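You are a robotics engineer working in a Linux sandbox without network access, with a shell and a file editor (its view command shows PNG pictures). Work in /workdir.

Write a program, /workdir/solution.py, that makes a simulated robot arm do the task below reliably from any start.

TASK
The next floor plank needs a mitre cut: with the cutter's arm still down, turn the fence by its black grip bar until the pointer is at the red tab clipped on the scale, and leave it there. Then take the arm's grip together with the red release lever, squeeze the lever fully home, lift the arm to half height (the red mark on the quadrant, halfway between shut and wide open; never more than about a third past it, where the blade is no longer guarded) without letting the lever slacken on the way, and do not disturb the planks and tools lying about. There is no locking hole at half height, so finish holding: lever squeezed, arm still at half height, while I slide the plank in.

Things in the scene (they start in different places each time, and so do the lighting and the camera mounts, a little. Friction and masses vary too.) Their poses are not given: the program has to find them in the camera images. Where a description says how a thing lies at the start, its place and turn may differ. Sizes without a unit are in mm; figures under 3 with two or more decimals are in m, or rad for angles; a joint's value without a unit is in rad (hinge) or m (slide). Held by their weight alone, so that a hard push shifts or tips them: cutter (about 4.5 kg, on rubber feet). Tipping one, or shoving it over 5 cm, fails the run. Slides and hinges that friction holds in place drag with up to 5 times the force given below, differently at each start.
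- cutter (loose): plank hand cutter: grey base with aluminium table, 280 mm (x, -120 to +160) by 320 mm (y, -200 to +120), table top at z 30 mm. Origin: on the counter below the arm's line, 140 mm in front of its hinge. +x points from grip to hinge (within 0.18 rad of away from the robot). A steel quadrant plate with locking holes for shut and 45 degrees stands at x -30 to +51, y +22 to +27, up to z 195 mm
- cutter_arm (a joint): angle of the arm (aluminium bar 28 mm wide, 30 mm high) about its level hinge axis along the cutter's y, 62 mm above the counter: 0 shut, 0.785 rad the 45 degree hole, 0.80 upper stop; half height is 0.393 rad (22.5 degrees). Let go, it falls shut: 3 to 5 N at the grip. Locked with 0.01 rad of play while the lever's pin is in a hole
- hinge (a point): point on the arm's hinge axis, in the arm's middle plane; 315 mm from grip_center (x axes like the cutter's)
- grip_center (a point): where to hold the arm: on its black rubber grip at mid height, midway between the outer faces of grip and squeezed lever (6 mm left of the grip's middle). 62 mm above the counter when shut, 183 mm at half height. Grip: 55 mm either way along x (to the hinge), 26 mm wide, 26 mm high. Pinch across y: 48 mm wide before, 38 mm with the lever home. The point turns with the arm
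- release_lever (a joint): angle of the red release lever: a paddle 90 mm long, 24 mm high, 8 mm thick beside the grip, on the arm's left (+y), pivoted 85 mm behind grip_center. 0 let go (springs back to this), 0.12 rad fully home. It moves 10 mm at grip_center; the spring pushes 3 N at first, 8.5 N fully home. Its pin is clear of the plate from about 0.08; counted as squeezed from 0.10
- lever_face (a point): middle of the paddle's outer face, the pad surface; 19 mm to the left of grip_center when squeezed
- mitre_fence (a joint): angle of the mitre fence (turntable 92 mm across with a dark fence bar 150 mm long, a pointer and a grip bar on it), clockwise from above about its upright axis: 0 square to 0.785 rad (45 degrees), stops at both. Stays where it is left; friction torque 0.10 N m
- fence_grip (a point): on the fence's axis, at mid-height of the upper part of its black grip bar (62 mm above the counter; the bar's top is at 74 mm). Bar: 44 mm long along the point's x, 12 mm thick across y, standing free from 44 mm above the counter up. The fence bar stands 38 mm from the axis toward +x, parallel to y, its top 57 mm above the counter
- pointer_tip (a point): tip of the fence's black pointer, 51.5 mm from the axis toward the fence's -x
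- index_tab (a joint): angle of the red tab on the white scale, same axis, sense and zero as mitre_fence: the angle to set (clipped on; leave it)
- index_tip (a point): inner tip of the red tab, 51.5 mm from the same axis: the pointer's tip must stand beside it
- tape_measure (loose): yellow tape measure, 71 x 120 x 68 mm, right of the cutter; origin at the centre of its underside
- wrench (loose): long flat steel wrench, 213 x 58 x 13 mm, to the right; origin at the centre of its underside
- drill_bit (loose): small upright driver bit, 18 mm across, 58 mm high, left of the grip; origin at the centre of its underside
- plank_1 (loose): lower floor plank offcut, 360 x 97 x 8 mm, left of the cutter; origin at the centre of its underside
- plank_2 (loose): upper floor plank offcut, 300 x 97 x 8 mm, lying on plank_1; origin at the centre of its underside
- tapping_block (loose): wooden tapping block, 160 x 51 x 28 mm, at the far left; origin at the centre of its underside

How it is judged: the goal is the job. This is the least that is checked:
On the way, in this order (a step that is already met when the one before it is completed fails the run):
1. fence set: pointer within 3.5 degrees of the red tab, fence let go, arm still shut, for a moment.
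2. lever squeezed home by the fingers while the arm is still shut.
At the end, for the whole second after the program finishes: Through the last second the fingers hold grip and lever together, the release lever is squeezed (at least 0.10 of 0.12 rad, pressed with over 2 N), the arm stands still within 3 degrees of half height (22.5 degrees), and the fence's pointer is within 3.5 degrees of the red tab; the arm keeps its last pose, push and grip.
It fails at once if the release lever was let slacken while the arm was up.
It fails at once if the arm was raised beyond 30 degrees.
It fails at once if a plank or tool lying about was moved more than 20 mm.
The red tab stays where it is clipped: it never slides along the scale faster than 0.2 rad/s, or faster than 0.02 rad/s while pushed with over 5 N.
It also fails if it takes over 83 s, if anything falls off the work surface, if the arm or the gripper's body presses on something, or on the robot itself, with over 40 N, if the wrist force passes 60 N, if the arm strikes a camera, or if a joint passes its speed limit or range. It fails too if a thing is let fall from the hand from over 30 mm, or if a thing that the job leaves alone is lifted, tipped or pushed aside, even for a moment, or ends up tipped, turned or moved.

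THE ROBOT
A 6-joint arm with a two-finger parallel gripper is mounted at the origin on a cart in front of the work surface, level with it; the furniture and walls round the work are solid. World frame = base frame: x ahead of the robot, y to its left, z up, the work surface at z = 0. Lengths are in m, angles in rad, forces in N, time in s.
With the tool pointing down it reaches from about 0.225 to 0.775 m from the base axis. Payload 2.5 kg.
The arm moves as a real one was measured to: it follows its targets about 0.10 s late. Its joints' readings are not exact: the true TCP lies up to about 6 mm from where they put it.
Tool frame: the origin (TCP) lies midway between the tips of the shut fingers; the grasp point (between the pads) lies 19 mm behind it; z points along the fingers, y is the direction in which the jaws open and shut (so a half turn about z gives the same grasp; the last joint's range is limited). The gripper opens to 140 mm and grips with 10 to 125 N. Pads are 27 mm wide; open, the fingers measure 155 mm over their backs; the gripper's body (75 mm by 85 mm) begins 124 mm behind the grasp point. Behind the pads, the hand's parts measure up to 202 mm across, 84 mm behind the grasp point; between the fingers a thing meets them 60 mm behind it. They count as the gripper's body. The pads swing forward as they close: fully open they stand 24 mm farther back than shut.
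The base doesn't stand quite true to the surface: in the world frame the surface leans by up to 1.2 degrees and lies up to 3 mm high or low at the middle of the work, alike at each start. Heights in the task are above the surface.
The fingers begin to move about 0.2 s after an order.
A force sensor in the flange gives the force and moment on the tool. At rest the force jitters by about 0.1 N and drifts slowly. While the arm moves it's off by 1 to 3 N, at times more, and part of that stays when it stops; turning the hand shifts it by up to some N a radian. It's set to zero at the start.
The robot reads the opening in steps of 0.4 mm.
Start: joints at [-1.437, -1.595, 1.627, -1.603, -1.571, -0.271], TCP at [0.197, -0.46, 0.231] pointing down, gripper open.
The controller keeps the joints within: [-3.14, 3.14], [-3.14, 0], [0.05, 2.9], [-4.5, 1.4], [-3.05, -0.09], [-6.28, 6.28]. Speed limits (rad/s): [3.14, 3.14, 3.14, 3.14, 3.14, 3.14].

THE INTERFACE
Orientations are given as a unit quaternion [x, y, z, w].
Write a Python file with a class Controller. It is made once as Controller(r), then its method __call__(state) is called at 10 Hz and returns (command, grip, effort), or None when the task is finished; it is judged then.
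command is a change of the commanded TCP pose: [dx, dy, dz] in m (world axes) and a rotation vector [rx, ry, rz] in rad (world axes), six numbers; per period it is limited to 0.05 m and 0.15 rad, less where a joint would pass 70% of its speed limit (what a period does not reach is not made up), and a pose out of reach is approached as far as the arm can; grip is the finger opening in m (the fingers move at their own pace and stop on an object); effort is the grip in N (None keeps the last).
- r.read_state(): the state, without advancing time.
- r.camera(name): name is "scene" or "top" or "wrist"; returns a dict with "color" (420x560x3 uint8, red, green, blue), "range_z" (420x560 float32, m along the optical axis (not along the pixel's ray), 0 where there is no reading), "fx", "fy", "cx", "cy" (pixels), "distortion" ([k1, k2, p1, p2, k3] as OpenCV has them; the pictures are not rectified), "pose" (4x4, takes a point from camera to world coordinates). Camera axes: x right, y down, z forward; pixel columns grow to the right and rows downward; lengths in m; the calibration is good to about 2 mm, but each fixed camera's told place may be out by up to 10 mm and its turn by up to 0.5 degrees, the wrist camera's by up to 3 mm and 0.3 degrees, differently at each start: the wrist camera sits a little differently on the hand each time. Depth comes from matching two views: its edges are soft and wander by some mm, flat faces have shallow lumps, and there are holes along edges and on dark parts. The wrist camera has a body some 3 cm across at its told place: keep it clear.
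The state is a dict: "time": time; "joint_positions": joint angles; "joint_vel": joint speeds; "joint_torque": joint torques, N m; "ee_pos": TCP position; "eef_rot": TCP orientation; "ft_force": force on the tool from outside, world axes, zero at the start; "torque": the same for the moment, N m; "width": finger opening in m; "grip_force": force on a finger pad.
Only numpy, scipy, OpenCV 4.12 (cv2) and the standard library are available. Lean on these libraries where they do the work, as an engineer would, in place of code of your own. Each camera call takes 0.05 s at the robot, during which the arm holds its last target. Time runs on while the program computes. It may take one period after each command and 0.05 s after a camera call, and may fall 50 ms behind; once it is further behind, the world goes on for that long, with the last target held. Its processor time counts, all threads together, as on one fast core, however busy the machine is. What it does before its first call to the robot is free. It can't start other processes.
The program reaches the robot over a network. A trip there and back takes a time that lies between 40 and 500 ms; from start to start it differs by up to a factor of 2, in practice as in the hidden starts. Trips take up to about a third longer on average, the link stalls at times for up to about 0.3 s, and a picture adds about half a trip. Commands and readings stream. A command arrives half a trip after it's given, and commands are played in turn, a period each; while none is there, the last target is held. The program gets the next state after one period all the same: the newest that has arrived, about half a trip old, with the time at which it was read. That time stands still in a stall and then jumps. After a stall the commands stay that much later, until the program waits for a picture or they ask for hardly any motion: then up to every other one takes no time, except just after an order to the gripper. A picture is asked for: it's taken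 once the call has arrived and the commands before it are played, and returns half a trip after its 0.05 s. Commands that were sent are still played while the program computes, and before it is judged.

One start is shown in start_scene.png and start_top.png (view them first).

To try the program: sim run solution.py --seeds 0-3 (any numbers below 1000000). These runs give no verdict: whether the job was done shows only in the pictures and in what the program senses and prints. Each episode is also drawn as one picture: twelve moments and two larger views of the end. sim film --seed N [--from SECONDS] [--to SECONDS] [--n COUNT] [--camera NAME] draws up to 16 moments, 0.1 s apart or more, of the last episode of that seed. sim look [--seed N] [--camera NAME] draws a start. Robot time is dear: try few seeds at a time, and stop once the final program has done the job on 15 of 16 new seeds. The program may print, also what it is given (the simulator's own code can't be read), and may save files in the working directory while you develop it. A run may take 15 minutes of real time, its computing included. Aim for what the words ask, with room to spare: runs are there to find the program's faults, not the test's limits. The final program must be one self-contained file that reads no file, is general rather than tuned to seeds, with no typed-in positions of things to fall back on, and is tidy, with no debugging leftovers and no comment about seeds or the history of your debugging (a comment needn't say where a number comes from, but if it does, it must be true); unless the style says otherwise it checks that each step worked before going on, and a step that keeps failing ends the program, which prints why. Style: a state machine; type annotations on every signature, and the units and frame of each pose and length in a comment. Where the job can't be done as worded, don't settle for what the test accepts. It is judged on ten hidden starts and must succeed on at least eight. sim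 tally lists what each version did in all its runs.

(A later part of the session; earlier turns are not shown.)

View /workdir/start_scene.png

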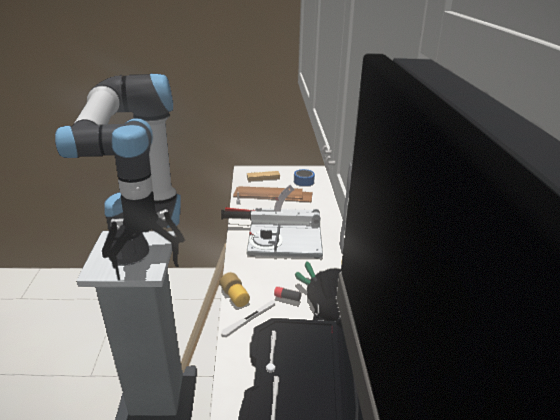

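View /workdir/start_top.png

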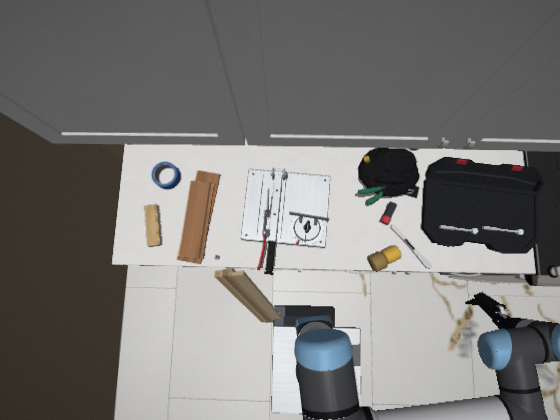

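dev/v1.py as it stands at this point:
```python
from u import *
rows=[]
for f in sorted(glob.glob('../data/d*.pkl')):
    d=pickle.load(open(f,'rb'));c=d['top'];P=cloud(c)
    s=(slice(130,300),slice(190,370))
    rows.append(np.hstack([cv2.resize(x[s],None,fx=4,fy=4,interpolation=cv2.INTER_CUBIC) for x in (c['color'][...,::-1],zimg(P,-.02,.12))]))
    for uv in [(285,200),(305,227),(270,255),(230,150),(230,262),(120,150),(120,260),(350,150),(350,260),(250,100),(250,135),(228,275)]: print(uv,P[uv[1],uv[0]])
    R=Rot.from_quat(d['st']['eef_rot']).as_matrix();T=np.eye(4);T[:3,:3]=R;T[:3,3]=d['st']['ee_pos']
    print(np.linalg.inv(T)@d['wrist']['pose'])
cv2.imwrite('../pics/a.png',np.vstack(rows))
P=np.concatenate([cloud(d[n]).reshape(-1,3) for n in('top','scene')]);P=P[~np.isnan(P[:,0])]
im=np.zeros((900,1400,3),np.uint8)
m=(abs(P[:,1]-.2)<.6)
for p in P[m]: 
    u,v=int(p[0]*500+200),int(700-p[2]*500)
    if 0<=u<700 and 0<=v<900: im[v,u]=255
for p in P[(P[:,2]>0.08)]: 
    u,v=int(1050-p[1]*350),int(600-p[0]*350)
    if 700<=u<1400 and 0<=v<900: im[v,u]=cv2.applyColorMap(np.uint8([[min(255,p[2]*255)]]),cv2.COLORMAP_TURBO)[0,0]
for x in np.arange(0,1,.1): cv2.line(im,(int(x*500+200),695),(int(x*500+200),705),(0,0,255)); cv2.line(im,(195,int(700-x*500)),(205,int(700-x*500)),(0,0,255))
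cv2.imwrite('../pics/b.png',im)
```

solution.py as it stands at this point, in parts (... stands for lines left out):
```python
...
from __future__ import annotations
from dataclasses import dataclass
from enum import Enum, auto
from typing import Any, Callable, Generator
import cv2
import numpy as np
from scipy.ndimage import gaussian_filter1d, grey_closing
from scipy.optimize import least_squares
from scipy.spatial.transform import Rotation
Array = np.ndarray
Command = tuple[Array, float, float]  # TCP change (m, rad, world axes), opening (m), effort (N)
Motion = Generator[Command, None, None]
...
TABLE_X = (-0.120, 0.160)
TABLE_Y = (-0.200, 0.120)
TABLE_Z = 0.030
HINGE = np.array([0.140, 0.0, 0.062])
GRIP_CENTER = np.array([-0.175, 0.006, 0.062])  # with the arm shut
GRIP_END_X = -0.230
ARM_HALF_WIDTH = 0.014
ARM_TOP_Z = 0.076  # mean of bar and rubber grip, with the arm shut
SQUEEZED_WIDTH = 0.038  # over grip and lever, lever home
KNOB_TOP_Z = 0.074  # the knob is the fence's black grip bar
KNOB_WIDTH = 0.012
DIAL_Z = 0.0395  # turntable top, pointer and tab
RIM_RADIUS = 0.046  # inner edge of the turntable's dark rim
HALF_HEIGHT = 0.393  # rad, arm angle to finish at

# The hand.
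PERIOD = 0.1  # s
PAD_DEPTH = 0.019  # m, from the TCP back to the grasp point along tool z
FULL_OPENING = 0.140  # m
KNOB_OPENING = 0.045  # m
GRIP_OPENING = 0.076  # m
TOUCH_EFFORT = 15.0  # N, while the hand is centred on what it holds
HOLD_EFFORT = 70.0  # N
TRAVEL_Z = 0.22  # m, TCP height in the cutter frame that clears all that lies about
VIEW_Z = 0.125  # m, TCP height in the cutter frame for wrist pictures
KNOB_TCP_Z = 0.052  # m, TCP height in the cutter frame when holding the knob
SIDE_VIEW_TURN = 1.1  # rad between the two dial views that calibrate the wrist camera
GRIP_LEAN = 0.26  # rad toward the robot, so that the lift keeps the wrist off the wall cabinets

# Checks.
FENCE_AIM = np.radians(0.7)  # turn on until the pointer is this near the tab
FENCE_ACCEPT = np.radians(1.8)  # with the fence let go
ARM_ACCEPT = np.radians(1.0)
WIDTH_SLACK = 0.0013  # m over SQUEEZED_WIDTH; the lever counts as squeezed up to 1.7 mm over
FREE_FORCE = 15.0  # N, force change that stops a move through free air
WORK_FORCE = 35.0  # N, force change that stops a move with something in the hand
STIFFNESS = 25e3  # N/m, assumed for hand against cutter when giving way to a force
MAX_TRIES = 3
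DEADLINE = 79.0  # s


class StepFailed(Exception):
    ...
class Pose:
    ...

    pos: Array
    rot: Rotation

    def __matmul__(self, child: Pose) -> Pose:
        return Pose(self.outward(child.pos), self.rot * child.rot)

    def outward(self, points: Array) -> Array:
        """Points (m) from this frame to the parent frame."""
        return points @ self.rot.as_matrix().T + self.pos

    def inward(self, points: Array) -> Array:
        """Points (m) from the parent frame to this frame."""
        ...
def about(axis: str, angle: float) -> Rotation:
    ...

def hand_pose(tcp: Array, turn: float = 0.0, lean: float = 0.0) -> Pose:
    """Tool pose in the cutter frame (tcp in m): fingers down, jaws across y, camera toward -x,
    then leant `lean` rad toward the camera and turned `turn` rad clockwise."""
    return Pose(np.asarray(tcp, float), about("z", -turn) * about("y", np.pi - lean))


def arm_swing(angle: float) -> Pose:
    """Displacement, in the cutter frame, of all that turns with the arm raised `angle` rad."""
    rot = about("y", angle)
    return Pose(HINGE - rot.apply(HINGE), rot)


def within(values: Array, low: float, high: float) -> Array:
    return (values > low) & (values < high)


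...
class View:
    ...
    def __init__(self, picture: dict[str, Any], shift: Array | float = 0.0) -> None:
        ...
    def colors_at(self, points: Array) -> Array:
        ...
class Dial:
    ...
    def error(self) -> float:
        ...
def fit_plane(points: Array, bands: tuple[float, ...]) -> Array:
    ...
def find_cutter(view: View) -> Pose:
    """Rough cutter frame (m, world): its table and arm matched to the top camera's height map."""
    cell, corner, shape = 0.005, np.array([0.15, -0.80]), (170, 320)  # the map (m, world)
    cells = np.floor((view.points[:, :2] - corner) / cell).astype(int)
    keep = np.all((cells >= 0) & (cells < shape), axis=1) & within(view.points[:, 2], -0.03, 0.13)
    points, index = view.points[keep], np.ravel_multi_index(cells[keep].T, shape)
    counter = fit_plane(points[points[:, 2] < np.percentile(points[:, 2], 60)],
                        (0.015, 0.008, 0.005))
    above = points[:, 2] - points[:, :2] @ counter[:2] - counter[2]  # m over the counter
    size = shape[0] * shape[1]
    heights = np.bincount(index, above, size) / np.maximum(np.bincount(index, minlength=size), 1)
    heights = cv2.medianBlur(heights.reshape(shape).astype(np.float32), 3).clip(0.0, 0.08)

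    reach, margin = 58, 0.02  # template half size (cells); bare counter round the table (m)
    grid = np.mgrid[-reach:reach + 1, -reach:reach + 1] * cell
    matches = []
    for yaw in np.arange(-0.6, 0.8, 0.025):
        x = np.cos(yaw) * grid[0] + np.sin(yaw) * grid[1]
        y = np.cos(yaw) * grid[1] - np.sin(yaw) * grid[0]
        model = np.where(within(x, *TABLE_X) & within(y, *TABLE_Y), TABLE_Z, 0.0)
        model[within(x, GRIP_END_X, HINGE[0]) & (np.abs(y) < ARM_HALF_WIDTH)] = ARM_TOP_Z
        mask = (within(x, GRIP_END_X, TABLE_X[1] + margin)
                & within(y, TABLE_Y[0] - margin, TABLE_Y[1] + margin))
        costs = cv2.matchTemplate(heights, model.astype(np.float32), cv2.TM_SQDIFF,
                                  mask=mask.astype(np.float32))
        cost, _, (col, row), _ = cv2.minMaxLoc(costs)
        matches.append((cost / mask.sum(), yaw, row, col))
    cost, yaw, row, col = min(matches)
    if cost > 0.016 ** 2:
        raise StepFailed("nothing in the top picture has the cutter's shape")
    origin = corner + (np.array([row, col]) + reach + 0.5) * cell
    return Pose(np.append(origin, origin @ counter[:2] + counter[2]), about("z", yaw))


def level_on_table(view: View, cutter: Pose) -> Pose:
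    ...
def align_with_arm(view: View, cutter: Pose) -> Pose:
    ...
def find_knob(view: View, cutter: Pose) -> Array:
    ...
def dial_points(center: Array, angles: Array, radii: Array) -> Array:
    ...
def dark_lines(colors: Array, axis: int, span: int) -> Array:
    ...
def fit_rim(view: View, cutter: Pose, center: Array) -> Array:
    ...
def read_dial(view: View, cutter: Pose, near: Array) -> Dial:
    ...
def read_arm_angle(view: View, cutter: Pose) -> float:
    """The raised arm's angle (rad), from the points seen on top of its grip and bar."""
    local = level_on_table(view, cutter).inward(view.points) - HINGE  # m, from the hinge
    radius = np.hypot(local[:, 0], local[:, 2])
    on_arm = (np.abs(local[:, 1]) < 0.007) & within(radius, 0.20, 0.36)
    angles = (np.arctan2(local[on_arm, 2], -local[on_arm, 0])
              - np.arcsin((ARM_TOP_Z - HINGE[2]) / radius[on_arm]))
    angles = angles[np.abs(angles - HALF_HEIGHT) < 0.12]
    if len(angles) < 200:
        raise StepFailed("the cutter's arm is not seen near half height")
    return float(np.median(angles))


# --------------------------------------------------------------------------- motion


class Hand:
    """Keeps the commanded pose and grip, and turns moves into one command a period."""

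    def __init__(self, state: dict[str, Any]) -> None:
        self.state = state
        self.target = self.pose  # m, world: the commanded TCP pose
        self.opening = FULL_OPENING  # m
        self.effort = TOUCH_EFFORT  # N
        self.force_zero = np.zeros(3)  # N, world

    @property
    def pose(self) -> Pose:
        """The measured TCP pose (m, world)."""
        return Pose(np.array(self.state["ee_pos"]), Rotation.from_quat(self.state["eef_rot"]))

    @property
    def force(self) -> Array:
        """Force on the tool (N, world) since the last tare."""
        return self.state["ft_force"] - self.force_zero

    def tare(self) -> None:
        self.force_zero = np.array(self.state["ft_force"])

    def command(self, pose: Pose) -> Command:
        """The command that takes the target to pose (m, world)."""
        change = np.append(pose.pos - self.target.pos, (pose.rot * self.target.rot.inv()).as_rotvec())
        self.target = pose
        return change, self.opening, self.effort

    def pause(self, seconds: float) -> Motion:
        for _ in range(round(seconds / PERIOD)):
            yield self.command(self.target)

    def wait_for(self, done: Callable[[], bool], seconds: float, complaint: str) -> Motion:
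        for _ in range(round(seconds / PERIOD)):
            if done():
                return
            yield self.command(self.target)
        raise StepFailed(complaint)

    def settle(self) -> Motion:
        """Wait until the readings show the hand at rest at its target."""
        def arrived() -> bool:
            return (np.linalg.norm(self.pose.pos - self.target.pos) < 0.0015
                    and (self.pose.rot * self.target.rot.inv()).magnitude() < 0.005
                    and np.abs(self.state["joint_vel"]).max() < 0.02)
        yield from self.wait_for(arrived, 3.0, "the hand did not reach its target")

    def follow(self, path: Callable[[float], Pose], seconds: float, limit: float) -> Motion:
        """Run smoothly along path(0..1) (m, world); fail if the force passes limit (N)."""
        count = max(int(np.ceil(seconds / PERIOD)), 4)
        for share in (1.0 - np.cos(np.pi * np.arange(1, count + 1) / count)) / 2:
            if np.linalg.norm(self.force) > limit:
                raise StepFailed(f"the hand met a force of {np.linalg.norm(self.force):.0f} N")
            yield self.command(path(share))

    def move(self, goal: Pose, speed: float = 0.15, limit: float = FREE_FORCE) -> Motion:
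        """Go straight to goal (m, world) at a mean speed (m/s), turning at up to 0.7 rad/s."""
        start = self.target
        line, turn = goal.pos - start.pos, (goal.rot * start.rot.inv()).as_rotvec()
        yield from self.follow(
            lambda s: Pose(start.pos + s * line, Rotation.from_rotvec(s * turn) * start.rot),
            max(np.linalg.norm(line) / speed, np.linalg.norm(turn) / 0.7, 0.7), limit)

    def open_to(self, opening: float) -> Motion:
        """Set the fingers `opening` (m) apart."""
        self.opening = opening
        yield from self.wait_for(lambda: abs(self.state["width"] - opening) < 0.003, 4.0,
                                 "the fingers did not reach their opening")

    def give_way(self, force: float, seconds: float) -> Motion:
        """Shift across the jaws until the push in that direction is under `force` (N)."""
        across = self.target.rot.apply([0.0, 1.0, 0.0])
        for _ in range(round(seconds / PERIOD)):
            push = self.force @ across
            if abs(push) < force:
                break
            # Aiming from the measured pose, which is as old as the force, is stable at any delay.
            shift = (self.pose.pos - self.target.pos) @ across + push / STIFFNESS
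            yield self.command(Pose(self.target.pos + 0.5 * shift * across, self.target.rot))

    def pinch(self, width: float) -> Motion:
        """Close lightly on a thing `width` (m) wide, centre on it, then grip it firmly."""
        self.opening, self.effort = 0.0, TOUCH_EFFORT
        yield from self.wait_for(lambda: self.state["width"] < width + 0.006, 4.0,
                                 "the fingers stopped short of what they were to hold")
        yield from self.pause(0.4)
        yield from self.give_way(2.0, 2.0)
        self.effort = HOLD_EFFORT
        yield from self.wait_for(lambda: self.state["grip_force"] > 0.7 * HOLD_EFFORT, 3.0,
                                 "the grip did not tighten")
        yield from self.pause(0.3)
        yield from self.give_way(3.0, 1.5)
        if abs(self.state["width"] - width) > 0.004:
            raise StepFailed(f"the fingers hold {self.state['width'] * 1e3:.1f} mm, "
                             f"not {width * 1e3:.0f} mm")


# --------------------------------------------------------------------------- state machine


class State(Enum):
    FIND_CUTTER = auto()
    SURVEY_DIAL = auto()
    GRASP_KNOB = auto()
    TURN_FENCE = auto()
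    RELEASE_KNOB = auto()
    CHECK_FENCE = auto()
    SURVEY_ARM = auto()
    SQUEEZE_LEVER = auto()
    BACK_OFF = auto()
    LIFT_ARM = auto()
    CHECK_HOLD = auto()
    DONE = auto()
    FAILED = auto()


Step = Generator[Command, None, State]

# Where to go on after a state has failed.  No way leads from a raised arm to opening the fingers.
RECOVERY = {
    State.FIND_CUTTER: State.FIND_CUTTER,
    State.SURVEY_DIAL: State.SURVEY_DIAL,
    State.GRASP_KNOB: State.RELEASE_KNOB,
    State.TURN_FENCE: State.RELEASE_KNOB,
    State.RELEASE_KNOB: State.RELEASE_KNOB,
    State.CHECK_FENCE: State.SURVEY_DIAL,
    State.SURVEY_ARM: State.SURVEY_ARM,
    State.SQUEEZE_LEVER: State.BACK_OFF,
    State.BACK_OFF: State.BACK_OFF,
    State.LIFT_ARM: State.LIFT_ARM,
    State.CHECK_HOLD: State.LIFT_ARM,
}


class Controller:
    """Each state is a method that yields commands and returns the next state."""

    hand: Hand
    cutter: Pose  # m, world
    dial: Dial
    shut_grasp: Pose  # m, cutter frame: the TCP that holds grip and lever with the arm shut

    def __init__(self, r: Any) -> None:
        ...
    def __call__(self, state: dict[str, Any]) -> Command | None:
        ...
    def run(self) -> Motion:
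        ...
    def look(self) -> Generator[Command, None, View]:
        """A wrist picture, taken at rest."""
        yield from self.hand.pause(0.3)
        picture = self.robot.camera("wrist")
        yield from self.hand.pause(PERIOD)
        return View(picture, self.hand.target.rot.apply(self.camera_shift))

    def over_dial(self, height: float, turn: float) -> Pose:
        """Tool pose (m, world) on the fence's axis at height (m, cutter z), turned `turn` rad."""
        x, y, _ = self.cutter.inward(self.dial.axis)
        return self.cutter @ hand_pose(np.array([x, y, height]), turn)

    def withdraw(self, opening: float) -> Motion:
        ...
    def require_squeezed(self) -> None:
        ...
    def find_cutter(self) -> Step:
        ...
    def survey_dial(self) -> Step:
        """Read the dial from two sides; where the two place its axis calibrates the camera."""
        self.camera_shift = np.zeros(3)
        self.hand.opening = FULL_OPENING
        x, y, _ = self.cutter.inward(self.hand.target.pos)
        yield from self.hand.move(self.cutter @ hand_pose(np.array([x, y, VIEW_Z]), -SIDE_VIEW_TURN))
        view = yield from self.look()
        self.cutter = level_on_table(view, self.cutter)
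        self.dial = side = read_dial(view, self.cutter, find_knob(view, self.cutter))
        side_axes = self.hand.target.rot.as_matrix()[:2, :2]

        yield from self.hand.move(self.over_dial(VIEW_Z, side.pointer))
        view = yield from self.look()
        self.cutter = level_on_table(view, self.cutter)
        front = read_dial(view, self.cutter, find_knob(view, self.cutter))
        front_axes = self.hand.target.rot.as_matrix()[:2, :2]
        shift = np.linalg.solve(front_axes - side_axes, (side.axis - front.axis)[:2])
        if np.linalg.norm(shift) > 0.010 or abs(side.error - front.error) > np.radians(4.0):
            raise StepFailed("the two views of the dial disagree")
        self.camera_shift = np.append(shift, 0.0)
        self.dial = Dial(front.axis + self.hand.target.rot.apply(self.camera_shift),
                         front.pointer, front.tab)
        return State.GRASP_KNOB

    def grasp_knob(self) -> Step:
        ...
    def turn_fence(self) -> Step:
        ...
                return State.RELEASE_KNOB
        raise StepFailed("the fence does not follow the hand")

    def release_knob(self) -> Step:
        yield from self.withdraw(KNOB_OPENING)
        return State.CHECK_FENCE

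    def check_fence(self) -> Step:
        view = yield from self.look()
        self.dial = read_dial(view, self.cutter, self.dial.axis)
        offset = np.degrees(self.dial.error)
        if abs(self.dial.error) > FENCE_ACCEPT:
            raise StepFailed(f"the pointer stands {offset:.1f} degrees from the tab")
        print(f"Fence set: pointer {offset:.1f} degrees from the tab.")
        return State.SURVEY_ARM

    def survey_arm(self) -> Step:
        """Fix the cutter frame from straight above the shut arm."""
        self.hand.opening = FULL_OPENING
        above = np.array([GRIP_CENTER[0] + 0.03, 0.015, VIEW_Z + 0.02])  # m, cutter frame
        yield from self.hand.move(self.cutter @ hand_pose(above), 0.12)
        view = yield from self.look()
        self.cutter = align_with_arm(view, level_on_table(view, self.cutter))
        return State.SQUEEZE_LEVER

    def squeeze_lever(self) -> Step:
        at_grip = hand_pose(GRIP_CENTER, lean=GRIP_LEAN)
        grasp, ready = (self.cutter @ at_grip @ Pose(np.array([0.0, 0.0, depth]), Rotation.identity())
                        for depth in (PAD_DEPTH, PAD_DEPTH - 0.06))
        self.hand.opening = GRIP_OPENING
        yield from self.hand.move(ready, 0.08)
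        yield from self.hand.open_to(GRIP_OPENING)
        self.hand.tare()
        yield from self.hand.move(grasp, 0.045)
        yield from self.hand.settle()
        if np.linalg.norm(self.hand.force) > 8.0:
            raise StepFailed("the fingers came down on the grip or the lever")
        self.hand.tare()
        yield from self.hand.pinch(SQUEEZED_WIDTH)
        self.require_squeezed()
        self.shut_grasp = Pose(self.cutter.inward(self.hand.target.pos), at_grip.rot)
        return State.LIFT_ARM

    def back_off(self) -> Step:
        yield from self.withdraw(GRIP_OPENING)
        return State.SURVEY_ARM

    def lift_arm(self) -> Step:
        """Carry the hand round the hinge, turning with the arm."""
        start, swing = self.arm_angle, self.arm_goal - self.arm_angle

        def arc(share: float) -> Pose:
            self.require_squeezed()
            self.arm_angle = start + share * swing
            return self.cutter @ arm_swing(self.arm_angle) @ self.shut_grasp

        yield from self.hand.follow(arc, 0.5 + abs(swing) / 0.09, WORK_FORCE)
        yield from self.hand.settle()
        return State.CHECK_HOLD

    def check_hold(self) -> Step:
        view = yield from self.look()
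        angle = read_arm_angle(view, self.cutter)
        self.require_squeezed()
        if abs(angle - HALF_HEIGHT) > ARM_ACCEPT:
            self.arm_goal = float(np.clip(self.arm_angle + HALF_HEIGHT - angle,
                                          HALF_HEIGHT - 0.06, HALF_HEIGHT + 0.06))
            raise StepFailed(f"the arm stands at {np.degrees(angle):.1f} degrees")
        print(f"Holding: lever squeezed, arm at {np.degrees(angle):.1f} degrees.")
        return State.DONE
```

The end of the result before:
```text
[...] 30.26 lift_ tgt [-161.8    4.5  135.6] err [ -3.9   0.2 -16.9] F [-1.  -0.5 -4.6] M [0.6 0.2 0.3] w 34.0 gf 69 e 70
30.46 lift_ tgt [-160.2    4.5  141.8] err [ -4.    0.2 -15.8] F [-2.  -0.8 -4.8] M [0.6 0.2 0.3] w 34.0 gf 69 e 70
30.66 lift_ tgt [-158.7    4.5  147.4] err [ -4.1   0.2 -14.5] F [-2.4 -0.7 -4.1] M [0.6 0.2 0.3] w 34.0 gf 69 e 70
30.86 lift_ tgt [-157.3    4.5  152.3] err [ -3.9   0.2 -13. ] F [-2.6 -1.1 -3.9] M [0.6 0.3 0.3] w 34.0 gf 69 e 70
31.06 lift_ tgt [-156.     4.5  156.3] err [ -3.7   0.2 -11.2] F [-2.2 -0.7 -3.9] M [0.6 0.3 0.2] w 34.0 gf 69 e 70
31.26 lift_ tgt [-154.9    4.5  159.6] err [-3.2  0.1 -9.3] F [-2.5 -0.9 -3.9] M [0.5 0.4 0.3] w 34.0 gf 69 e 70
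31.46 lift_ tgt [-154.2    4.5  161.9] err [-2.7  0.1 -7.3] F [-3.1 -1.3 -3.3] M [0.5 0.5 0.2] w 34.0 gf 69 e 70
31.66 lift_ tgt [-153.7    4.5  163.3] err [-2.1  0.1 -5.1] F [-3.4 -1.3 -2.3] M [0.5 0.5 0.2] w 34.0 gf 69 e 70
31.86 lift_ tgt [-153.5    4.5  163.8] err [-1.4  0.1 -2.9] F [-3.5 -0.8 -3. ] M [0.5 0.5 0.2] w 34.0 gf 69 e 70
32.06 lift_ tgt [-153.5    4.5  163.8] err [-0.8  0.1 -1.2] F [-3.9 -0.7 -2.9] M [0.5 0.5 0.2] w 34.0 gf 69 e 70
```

```bash
cd /workdir; for s in $(seq 10 33); do sim look --seed $s --camera top; done | awk '{print $2}' > dev/l.txt; python3 - <<'E'
import cv2,numpy as np
ims=[cv2.resize(cv2.imread(l.strip())[115:305,150:410],None,fx=1.4,fy=1.4) for l in open('dev/l.txt')]
for i,m in enumerate(ims): cv2.putText(m,str(10+i),(5,20),0,.7,(0,255,255),2)
cv2.imwrite('pics/a.png',np.vstack([np.hstack(ims[i:i+6]) for i in range(0,24,6)]))
E
```

View /workdir/pics/a.png

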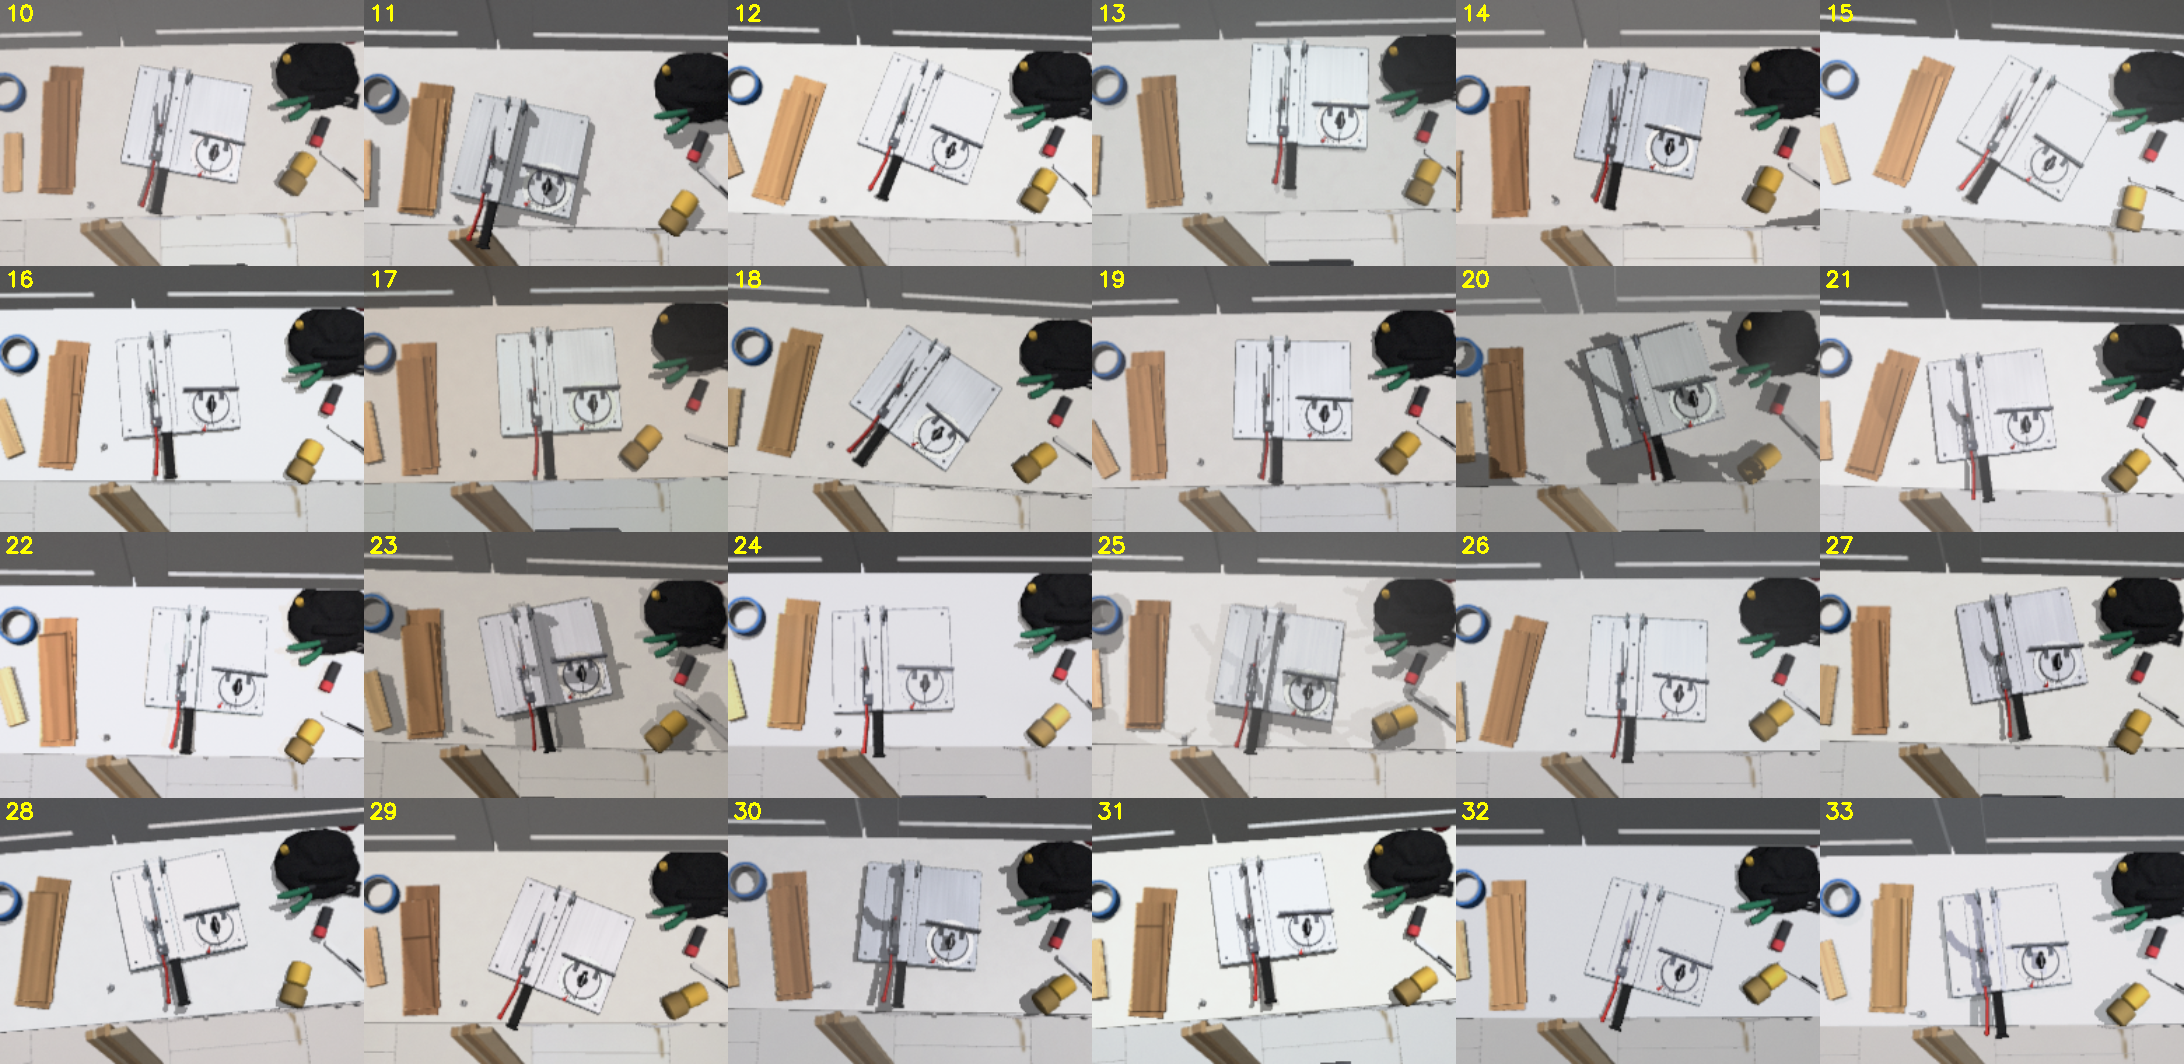

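```bash
cd /workdir; python3 - <<'E'
s=open('solution.py').read()
def rep(a,b):
    global s
    assert s.count(a)==1,(s.count(a),a)
    s=s.replace(a,b)
def between(a,b,new):
    global s
    i=s.index(a);j=s.index(b,i);s=s[:i]+new+s[j:]
between("GRIP_OPENING = 0.076","# Checks.",'''GRIP_OPENING = 0.072  # m
CLOSING_SPEED = 0.04  # m/s
FINGER_FLEX = 5.5e-5  # m/N by which the opening reads too small under grip force
TOUCH_EFFORT = 15.0  # N, while the hand is centred on what it holds
KNOB_EFFORT = 70.0  # N
GRIP_EFFORT = 45.0  # N
KNOB_TCP_Z = 0.054  # m, TCP height in the cutter frame when holding the knob
STANDOFF = 0.075  # m back along tool z from a grasp, where the fingers are clear of the cutter
TRAVEL_STANDOFF = 0.17  # m, likewise, where they are clear of all that lies about
ARM_VIEW = np.array([-0.145, 0.015, 0.145])  # m, cutter frame: TCP for the picture of the arm
SIDE_VIEW_TURN = 1.1  # rad between the two dial views that calibrate the wrist camera
KNOB_LEAN = 0.20  # rad toward the robot, which keeps the wrist off the wall cabinets
GRIP_LEAN = 0.26  # rad, likewise; the lift then brings the hand about upright

''')
rep("WIDTH_SLACK = 0.0013  # m over SQUEEZED_WIDTH; the lever counts as squeezed up to 1.7 mm over","WIDTH_SLACK = 0.0010  # m over SQUEEZED_WIDTH; the lever counts as squeezed up to 1.7 mm over")
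rep("FREE_FORCE = 15.0","LANDED_FORCE = 8.0  # N, force change that shows the open fingers have landed on something\nFREE_FORCE = 15.0")
rep("np.arange(-0.6, 0.8, 0.025)","np.arange(-0.8, 0.81, 0.025)")
rep('''def arm_swing(angle: float) -> Pose:
    """Displacement, in the cutter frame, of all that turns with the arm raised `angle` rad."""
    rot = about("y", angle)
    return Pose(HINGE - rot.apply(HINGE), rot)
''','''def swung(pose: Pose, pivot: Array, rotvec: Array) -> Pose:
    """The pose (m) turned by rotvec (rad) about the point pivot (m), all in one frame."""
    rot = Rotation.from_rotvec(rotvec)
    return Pose(pivot - rot.apply(pivot), rot) @ pose
''')
rep('''    def outward(self''','''    def advanced(self, distance: float) -> Pose:
        """This frame moved `distance` (m) along its own z."""
        return Pose(self.outward(np.array([0.0, 0.0, distance])), self.rot)

    def outward(self''')
rep('''    def tare(self)''','''    @property
    def held_width(self) -> float:
        """The distance (m) between the pads."""
        return self.state["width"] + FINGER_FLEX * self.state["grip_force"]

    def tare(self)''')
between("    def give_way(","# --------------------------------------------------------------------------- state machine",'''    def reach_in(self, grasp: Pose, opening: float) -> Motion:
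        """Bring the fingers, `opening` (m) apart, along their length to grasp (m, world)."""
        self.opening = opening
        yield from self.move(grasp.advanced(-STANDOFF), 0.08)
        yield from self.open_to(opening)
        yield from self.settle()
        self.tare()
        yield from self.move(grasp, 0.04)
        yield from self.settle()
        if np.linalg.norm(self.force) > LANDED_FORCE:
            raise StepFailed("the open fingers came down on something")
        self.tare()

    def withdraw(self, grasp: Pose, opening: float) -> Motion:
        """Let go, to `opening` (m), and back away from grasp (m, world) along the fingers."""
        yield from self.open_to(opening)
        yield from self.move(grasp.advanced(-STANDOFF), 0.07, WORK_FORCE)

    def give_way(self, force: float) -> Motion:
        """Yield to the push on the hand until it is under `force` (N), for 1.5 s at most."""
        for _ in range(round(1.5 / PERIOD)):
            if np.linalg.norm(self.force) < force:
                break
            # Aiming from the measured pose, which is as old as the force, is stable at any delay.
            aim = self.pose.pos + self.force / STIFFNESS
            yield self.command(Pose((self.target.pos + aim) / 2, self.target.rot))

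    def pinch(self, width: float, effort: float) -> Motion:
        """Close gently on a thing `width` (m) wide, centre on it, then grip with effort (N)."""
        self.effort = TOUCH_EFFORT
        while self.opening > max(width - 0.006, 0.0):
            self.opening -= CLOSING_SPEED * PERIOD
            yield self.command(self.target)
        self.opening = 0.0
        yield from self.wait_for(lambda: self.held_width < width + 0.004, 3.0,
                                 "the fingers stopped short of what they were to hold")
        yield from self.pause(0.3)
        yield from self.give_way(4.0)
        self.effort = effort
        yield from self.wait_for(lambda: self.state["grip_force"] > 0.75 * effort, 3.0,
                                 "the grip did not tighten")
        yield from self.pause(0.3)
        yield from self.give_way(5.0)
        if abs(self.held_width - width) > 0.003:
            raise StepFailed(f"the fingers hold {self.held_width * 1e3:.1f} mm, "
                             f"not {width * 1e3:.0f} mm")


''')
rep("    shut_grasp: Pose  # m, cutter frame: the TCP that holds grip and lever with the arm shut\n","    grasp: Pose  # m, world: the TCP pose of the grasp in hand, from which to withdraw\n")
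rep('''        yield from self.hand.pause(0.3)
        picture''','''        yield from self.hand.pause(0.4)
        picture''')
between("    def over_dial(","    def check_fence(",'''    def knob_grasp(self, axis: Array, turn: float) -> Pose:
        """TCP pose (m, world) that holds the knob on axis (m, world) at dial angle `turn`."""
        x, y, _ = self.cutter.inward(axis)
        return self.cutter @ hand_pose(np.array([x, y, KNOB_TCP_Z]), turn, KNOB_LEAN)

    def side_view(self, standoff: float) -> Pose:
        """TCP pose (m, world), turned aside, `standoff` (m) over the table's right front quarter."""
        quarter = self.cutter.outward(np.array([TABLE_X[0] / 2, TABLE_Y[0] / 2, TABLE_Z]))
        pose = self.knob_grasp(quarter, 0.0).advanced(-standoff)
        return Pose(pose.pos, pose.rot * about("z", -SIDE_VIEW_TURN))

    def require_squeezed(self) -> None:
        width, force = self.hand.held_width, self.hand.state["grip_force"]
        if width > SQUEEZED_WIDTH + WIDTH_SLACK or force < 0.5 * GRIP_EFFORT:
            raise StepFailed(f"the lever is not home ({width * 1e3:.1f} mm between the fingers, "
                             f"{force:.0f} N)")

    def find_cutter(self) -> Step:
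        """Find the cutter from above and bring the hand over it."""
        self.cutter = find_cutter(View(self.robot.camera("top")))
        yield from self.hand.move(self.side_view(TRAVEL_STANDOFF), 0.2)
        return State.SURVEY_DIAL

    def survey_dial(self) -> Step:
        """Read the dial from two sides; where the two place its axis calibrates the camera."""
        self.camera_shift = np.zeros(3)
        self.hand.opening = FULL_OPENING
        yield from self.hand.move(self.side_view(STANDOFF))
        view = yield from self.look()
        self.cutter = level_on_table(view, self.cutter)
        side = read_dial(view, self.cutter, find_knob(view, self.cutter))
        side_axes = self.hand.target.rot.as_matrix()[:2, :2]

        yield from self.hand.move(self.knob_grasp(side.axis, side.pointer).advanced(-STANDOFF))
        view = yield from self.look()
        self.cutter = level_on_table(view, self.cutter)
        front = read_dial(view, self.cutter, find_knob(view, self.cutter))
        front_axes = self.hand.target.rot.as_matrix()[:2, :2]
        shift = np.linalg.solve(front_axes - side_axes, (side.axis - front.axis)[:2])
        if np.linalg.norm(shift) > 0.010 or abs(side.error - front.error) > np.radians(5.0):
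            raise StepFailed("the two views of the dial disagree")
        self.camera_shift = np.append(shift, 0.0)
        self.dial = Dial(front.axis + self.hand.target.rot.apply(self.camera_shift),
                         front.pointer, front.tab)
        return State.GRASP_KNOB

    def grasp_knob(self) -> Step:
        self.grasp = self.knob_grasp(self.dial.axis, self.dial.pointer)
        yield from self.hand.reach_in(self.grasp, KNOB_OPENING)
        yield from self.hand.pinch(KNOB_WIDTH, KNOB_EFFORT)
        return State.TURN_FENCE

    def turn_fence(self) -> Step:
        """Turn the knob by what the pointer lacks, and look again, until it is at the tab."""
        pivot = self.hand.target.pos  # m, world: the TCP is on the fence's axis
        clockwise = self.cutter.rot.apply([0.0, 0.0, -1.0])
        for _ in range(MAX_TRIES + 1):
            start, turn = self.hand.target, self.dial.error

            def arc(share: float) -> Pose:
                self.grasp = swung(start, pivot, share * turn * clockwise)
                return self.grasp

            yield from self.hand.follow(arc, 0.5 + abs(turn) / 0.3, WORK_FORCE)
            view = yield from self.look()
            self.dial = read_dial(view, self.cutter, self.dial.axis)
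            if abs(self.dial.error) < FENCE_AIM:
                return State.RELEASE_KNOB
            if abs(self.dial.error) > max(abs(turn) / 2, 0.1):
                break
        raise StepFailed("the fence does not follow the hand")

    def release_knob(self) -> Step:
        yield from self.hand.withdraw(self.grasp, KNOB_OPENING)
        return State.CHECK_FENCE

''')
between("        above = np.array([GRIP_CENTER","        view = yield","        yield from self.hand.move(self.cutter @ hand_pose(ARM_VIEW), 0.12)\n")
between("    def squeeze_lever(","    def check_hold(",'''    def squeeze_lever(self) -> Step:
        self.grasp = self.cutter @ hand_pose(GRIP_CENTER, lean=GRIP_LEAN).advanced(PAD_DEPTH)
        yield from self.hand.reach_in(self.grasp, GRIP_OPENING)
        yield from self.hand.pinch(SQUEEZED_WIDTH, GRIP_EFFORT)
        self.require_squeezed()
        return State.LIFT_ARM

    def back_off(self) -> Step:
        yield from self.hand.withdraw(self.grasp, GRIP_OPENING)
        return State.SURVEY_ARM

    def lift_arm(self) -> Step:
        """Carry the hand round the hinge, turning with the arm."""
        start, start_angle, swing = self.hand.target, self.arm_angle, self.arm_goal - self.arm_angle
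        hinge, axis = self.cutter.outward(HINGE), self.cutter.rot.apply([0.0, 1.0, 0.0])  # world

        def arc(share: float) -> Pose:
            self.require_squeezed()
            self.arm_angle = start_angle + share * swing
            return swung(start, hinge, share * swing * axis)

        yield from self.hand.follow(arc, 0.5 + abs(swing) / 0.08, WORK_FORCE)
        yield from self.hand.settle()
        yield from self.hand.give_way(9.0)  # the arm's own weight makes up to 5 N of this
        return State.CHECK_HOLD

''')
open('solution.py','w').write(s)
w=open('dev/wrap.txt').read().replace(",(s.shut_grasp.pos*1e3).round(1) if n=='lift_arm' else ''","").replace("st['width']*1e3","s.hand.held_width*1e3")
open('dev/wrap.txt','w').write(w)
E
rm data/r*; cat solution.py dev/wrap.txt > dev/logged.py; for s in 11 13 18 20; do sim run dev/logged.py --seeds $s; done
```

```text
seed 11: ran (38.08 s, 0.08 s of it while the program computed)
  peaks (forces smoothed over 0.04 s; joint_speed as a share of its limit): {'wrist_N': 26.27, 'joint_speed': 0.47}
  printed:
    find_cutter   0.0-3.7 Fmax 3.3 F [-3.5  1.8 -0.3] w 139.9 gf 0   
    survey_dial   3.7-7.7 Fmax 5.5 F [-2.5  4.5 -0.3] w 139.9 gf 0 [-0.4  37.37] [ 2.4 -1.2  0. ] 
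    grasp_knob    7.7-13.2 Fmax 33.5 F [ 1.8  0.1 -2. ] w 12.2 gf 71 [-0.4  37.37]  
    turn_fence    13.2-18.2 Fmax 7.3 F [ 4.9 -0.6 -4.5] w 12.2 gf 71 [37.3  37.34]  
    release_knob  18.2-19.9 Fmax 14.8 F [ 2.1  0.8 -0.6] w 45.0 gf 0 [37.3  37.34]  
    Fence set: pointer -0.2 degrees from the tab.
    check_fence   19.9-20.7 Fmax 2.7 F [ 1.8  1.5 -0.8] w 45.0 gf 0 [37.6  37.41]  
    survey_arm    20.7-23.0 Fmax 2.8 F [ 1.4 -0.1  0.4] w 139.9 gf 0 [37.6  37.41]  [ -57.3 -126.7   40.3]
    squeeze_lever 23.0-29.5 Fmax 27.9 F [ 1.1 -1.1 -0.4] w 38.0 gf 44 [37.6  37.41]  
    lift_arm      29.5-35.2 Fmax 8.7 F [ 2.5  5.2 -4.8] w 37.6 gf 44 [37.6  37.41]  
    Holding: lever squeezed, arm at 22.1 degrees.
    check_hold    35.2-36.0 Fmax 7.8 F [ 3.2  5.3 -4.7] w 37.6 gf 44 [37.6  37.41]  
seed 11 drawn, picture: /workdir/pics/film_7_11.png
1 run
seed 13: ran (39.03 s, 0.1 s of it while the program computed)
  peaks (forces smoothed over 0.04 s; joint_speed as a share of its limit): {'wrist_N': 17.04, 'joint_speed': 0.38}
  printed:
    find_cutter   0.0-3.5 Fmax 3.3 F [ 0.9  3.4 -0.2] w 139.9 gf 0   
    survey_dial   3.5-7.8 Fmax 5.7 F [4.9 2.8 0.4] w 139.9 gf 0 [-1.2  37.56] [-0.9 -1.3  0. ] 
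    grasp_knob    7.8-13.8 Fmax 8.7 F [-0.4 -2.   0.2] w 11.9 gf 72 [-1.2  37.56]  
    turn_fence    13.8-17.6 Fmax 8.4 F [ 5.6 -3.4 -5.4] w 11.9 gf 72 [37.1  37.78]  
    release_knob  17.6-19.4 Fmax 8.7 F [ 1.7 -1.5 -0.3] w 45.0 gf 0 [37.1  37.78]  
    Fence set: pointer 0.6 degrees from the tab.
    check_fence   19.4-20.5 Fmax 2.3 F [ 1.4 -1.7 -0.4] w 45.0 gf 0 [37.1  37.71]  
    survey_arm    20.5-22.8 Fmax 3.5 F [ 1.4 -0.8 -0.3] w 139.9 gf 0 [37.1  37.71]  [ -58.4 -126.3   40.5]
    squeeze_lever 22.8-29.2 Fmax 16.6 F [ 2.1 -2.9 -1.8] w 37.6 gf 45 [37.1  37.71]  
    lift_arm      29.2-35.5 Fmax 14.6 F [ 4.4 -2.5 -7.2] w 37.6 gf 45 [37.1  37.71]  
    Holding: lever squeezed, arm at 22.0 degrees.
    check_hold    35.5-36.5 Fmax 8.8 F [ 0.1 -1.6 -4.4] w 37.6 gf 45 [37.1  37.71]  
seed 13 drawn, picture: /workdir/pics/film_8_13.png
1 run
seed 18: ran (37.52 s, 0.08 s of it while the program computed)
  peaks (forces smoothed over 0.04 s; joint_speed as a share of its limit): {'wrist_N': 25.68, 'joint_speed': 0.52}
  printed:
    find_cutter   0.0-3.6 Fmax 4.7 F [3.6 1.6 0.3] w 139.9 gf 0   
    survey_dial   3.6-7.9 Fmax 6.8 F [ 6.3 -1.6  0.5] w 139.9 gf 0 [ 5.4  31.24] [0.9 0.3 0. ] 
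    grasp_knob    7.9-13.5 Fmax 11.0 F [-1.   0.3  1.6] w 12.0 gf 73 [ 5.4  31.24]  
    turn_fence    13.5-16.5 Fmax 3.7 F [ 3.5  0.2 -1.4] w 11.9 gf 73 [30.8  31.14]  
    release_knob  16.5-18.2 Fmax 3.9 F [-0.6 -1.6  0.6] w 45.0 gf 0 [30.8  31.14]  
    Fence set: pointer 0.2 degrees from the tab.
    check_fence   18.2-19.1 Fmax 1.8 F [-0.4 -1.4 -0.7] w 45.0 gf 0 [30.9  31.15]  
    survey_arm    19.1-21.5 Fmax 2.7 F [-0.4  0.3 -1.1] w 139.9 gf 0 [30.9  31.15]  [ -58.9 -125.8   39.3]
    squeeze_lever 21.5-28.3 Fmax 26.5 F [-2.4 -1.7  1.1] w 37.6 gf 44 [30.9  31.15]  
    lift_arm      28.3-34.4 Fmax 14.2 F [ 2.6 -1.  -7.6] w 37.6 gf 45 [30.9  31.15]  
    Holding: lever squeezed, arm at 22.0 degrees.
    check_hold    34.4-35.3 Fmax 8.0 F [-2.7 -0.2 -4.7] w 37.6 gf 45 [30.9  31.15]  
seed 18 drawn, picture: /workdir/pics/film_9_18.png
1 run
seed 20: ran (34.0 s, 0.08 s of it while the program computed)
  peaks (forces smoothed over 0.04 s; joint_speed as a share of its limit): {'wrist_N': 15.35, 'joint_speed': 0.34}
  printed:
    find_cutter   0.0-3.1 Fmax 3.4 F [ 3.6 -0.3  1.1] w 139.9 gf 0   
    survey_dial   3.1-7.1 Fmax 9.3 F [ 6.9 -6.1  1.5] w 139.9 gf 0 [ 2.4  22.86] [0.5 0.6 0. ] 
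    grasp_knob    7.1-12.4 Fmax 10.2 F [-1.9 -1.5  2.1] w 12.3 gf 73 [ 2.4  22.86]  
    turn_fence    12.4-15.0 Fmax 5.7 F [ 2.4 -2.7 -3.7] w 12.3 gf 72 [22.3 22.8]  
    release_knob  15.0-16.7 Fmax 6.6 F [-0.  -1.5 -0.5] w 45.0 gf 0 [22.3 22.8]  
    Fence set: pointer 0.4 degrees from the tab.
    check_fence   16.7-17.5 Fmax 2.8 F [-0.2 -2.2 -1. ] w 45.0 gf 0 [22.4  22.79]  
    survey_arm    17.5-19.6 Fmax 3.2 F [ 1.3  0.1 -1.5] w 139.9 gf 0 [22.4  22.79]  [ -56.8 -126.8   40. ]
    squeeze_lever 19.6-25.1 Fmax 12.4 F [-0.5 -3.1  1.6] w 37.6 gf 45 [22.4  22.79]  
    lift_arm      25.1-31.2 Fmax 17.8 F [ 3.1 -3.2 -7. ] w 37.6 gf 45 [22.4  22.79]  
    Holding: lever squeezed, arm at 22.1 degrees.
    check_hold    31.2-32.0 Fmax 8.3 F [-0.5 -2.5 -5.3] w 37.6 gf 45 [22.4  22.79]  
seed 20 drawn, picture: /workdir/pics/film_10_20.png
1 run
```

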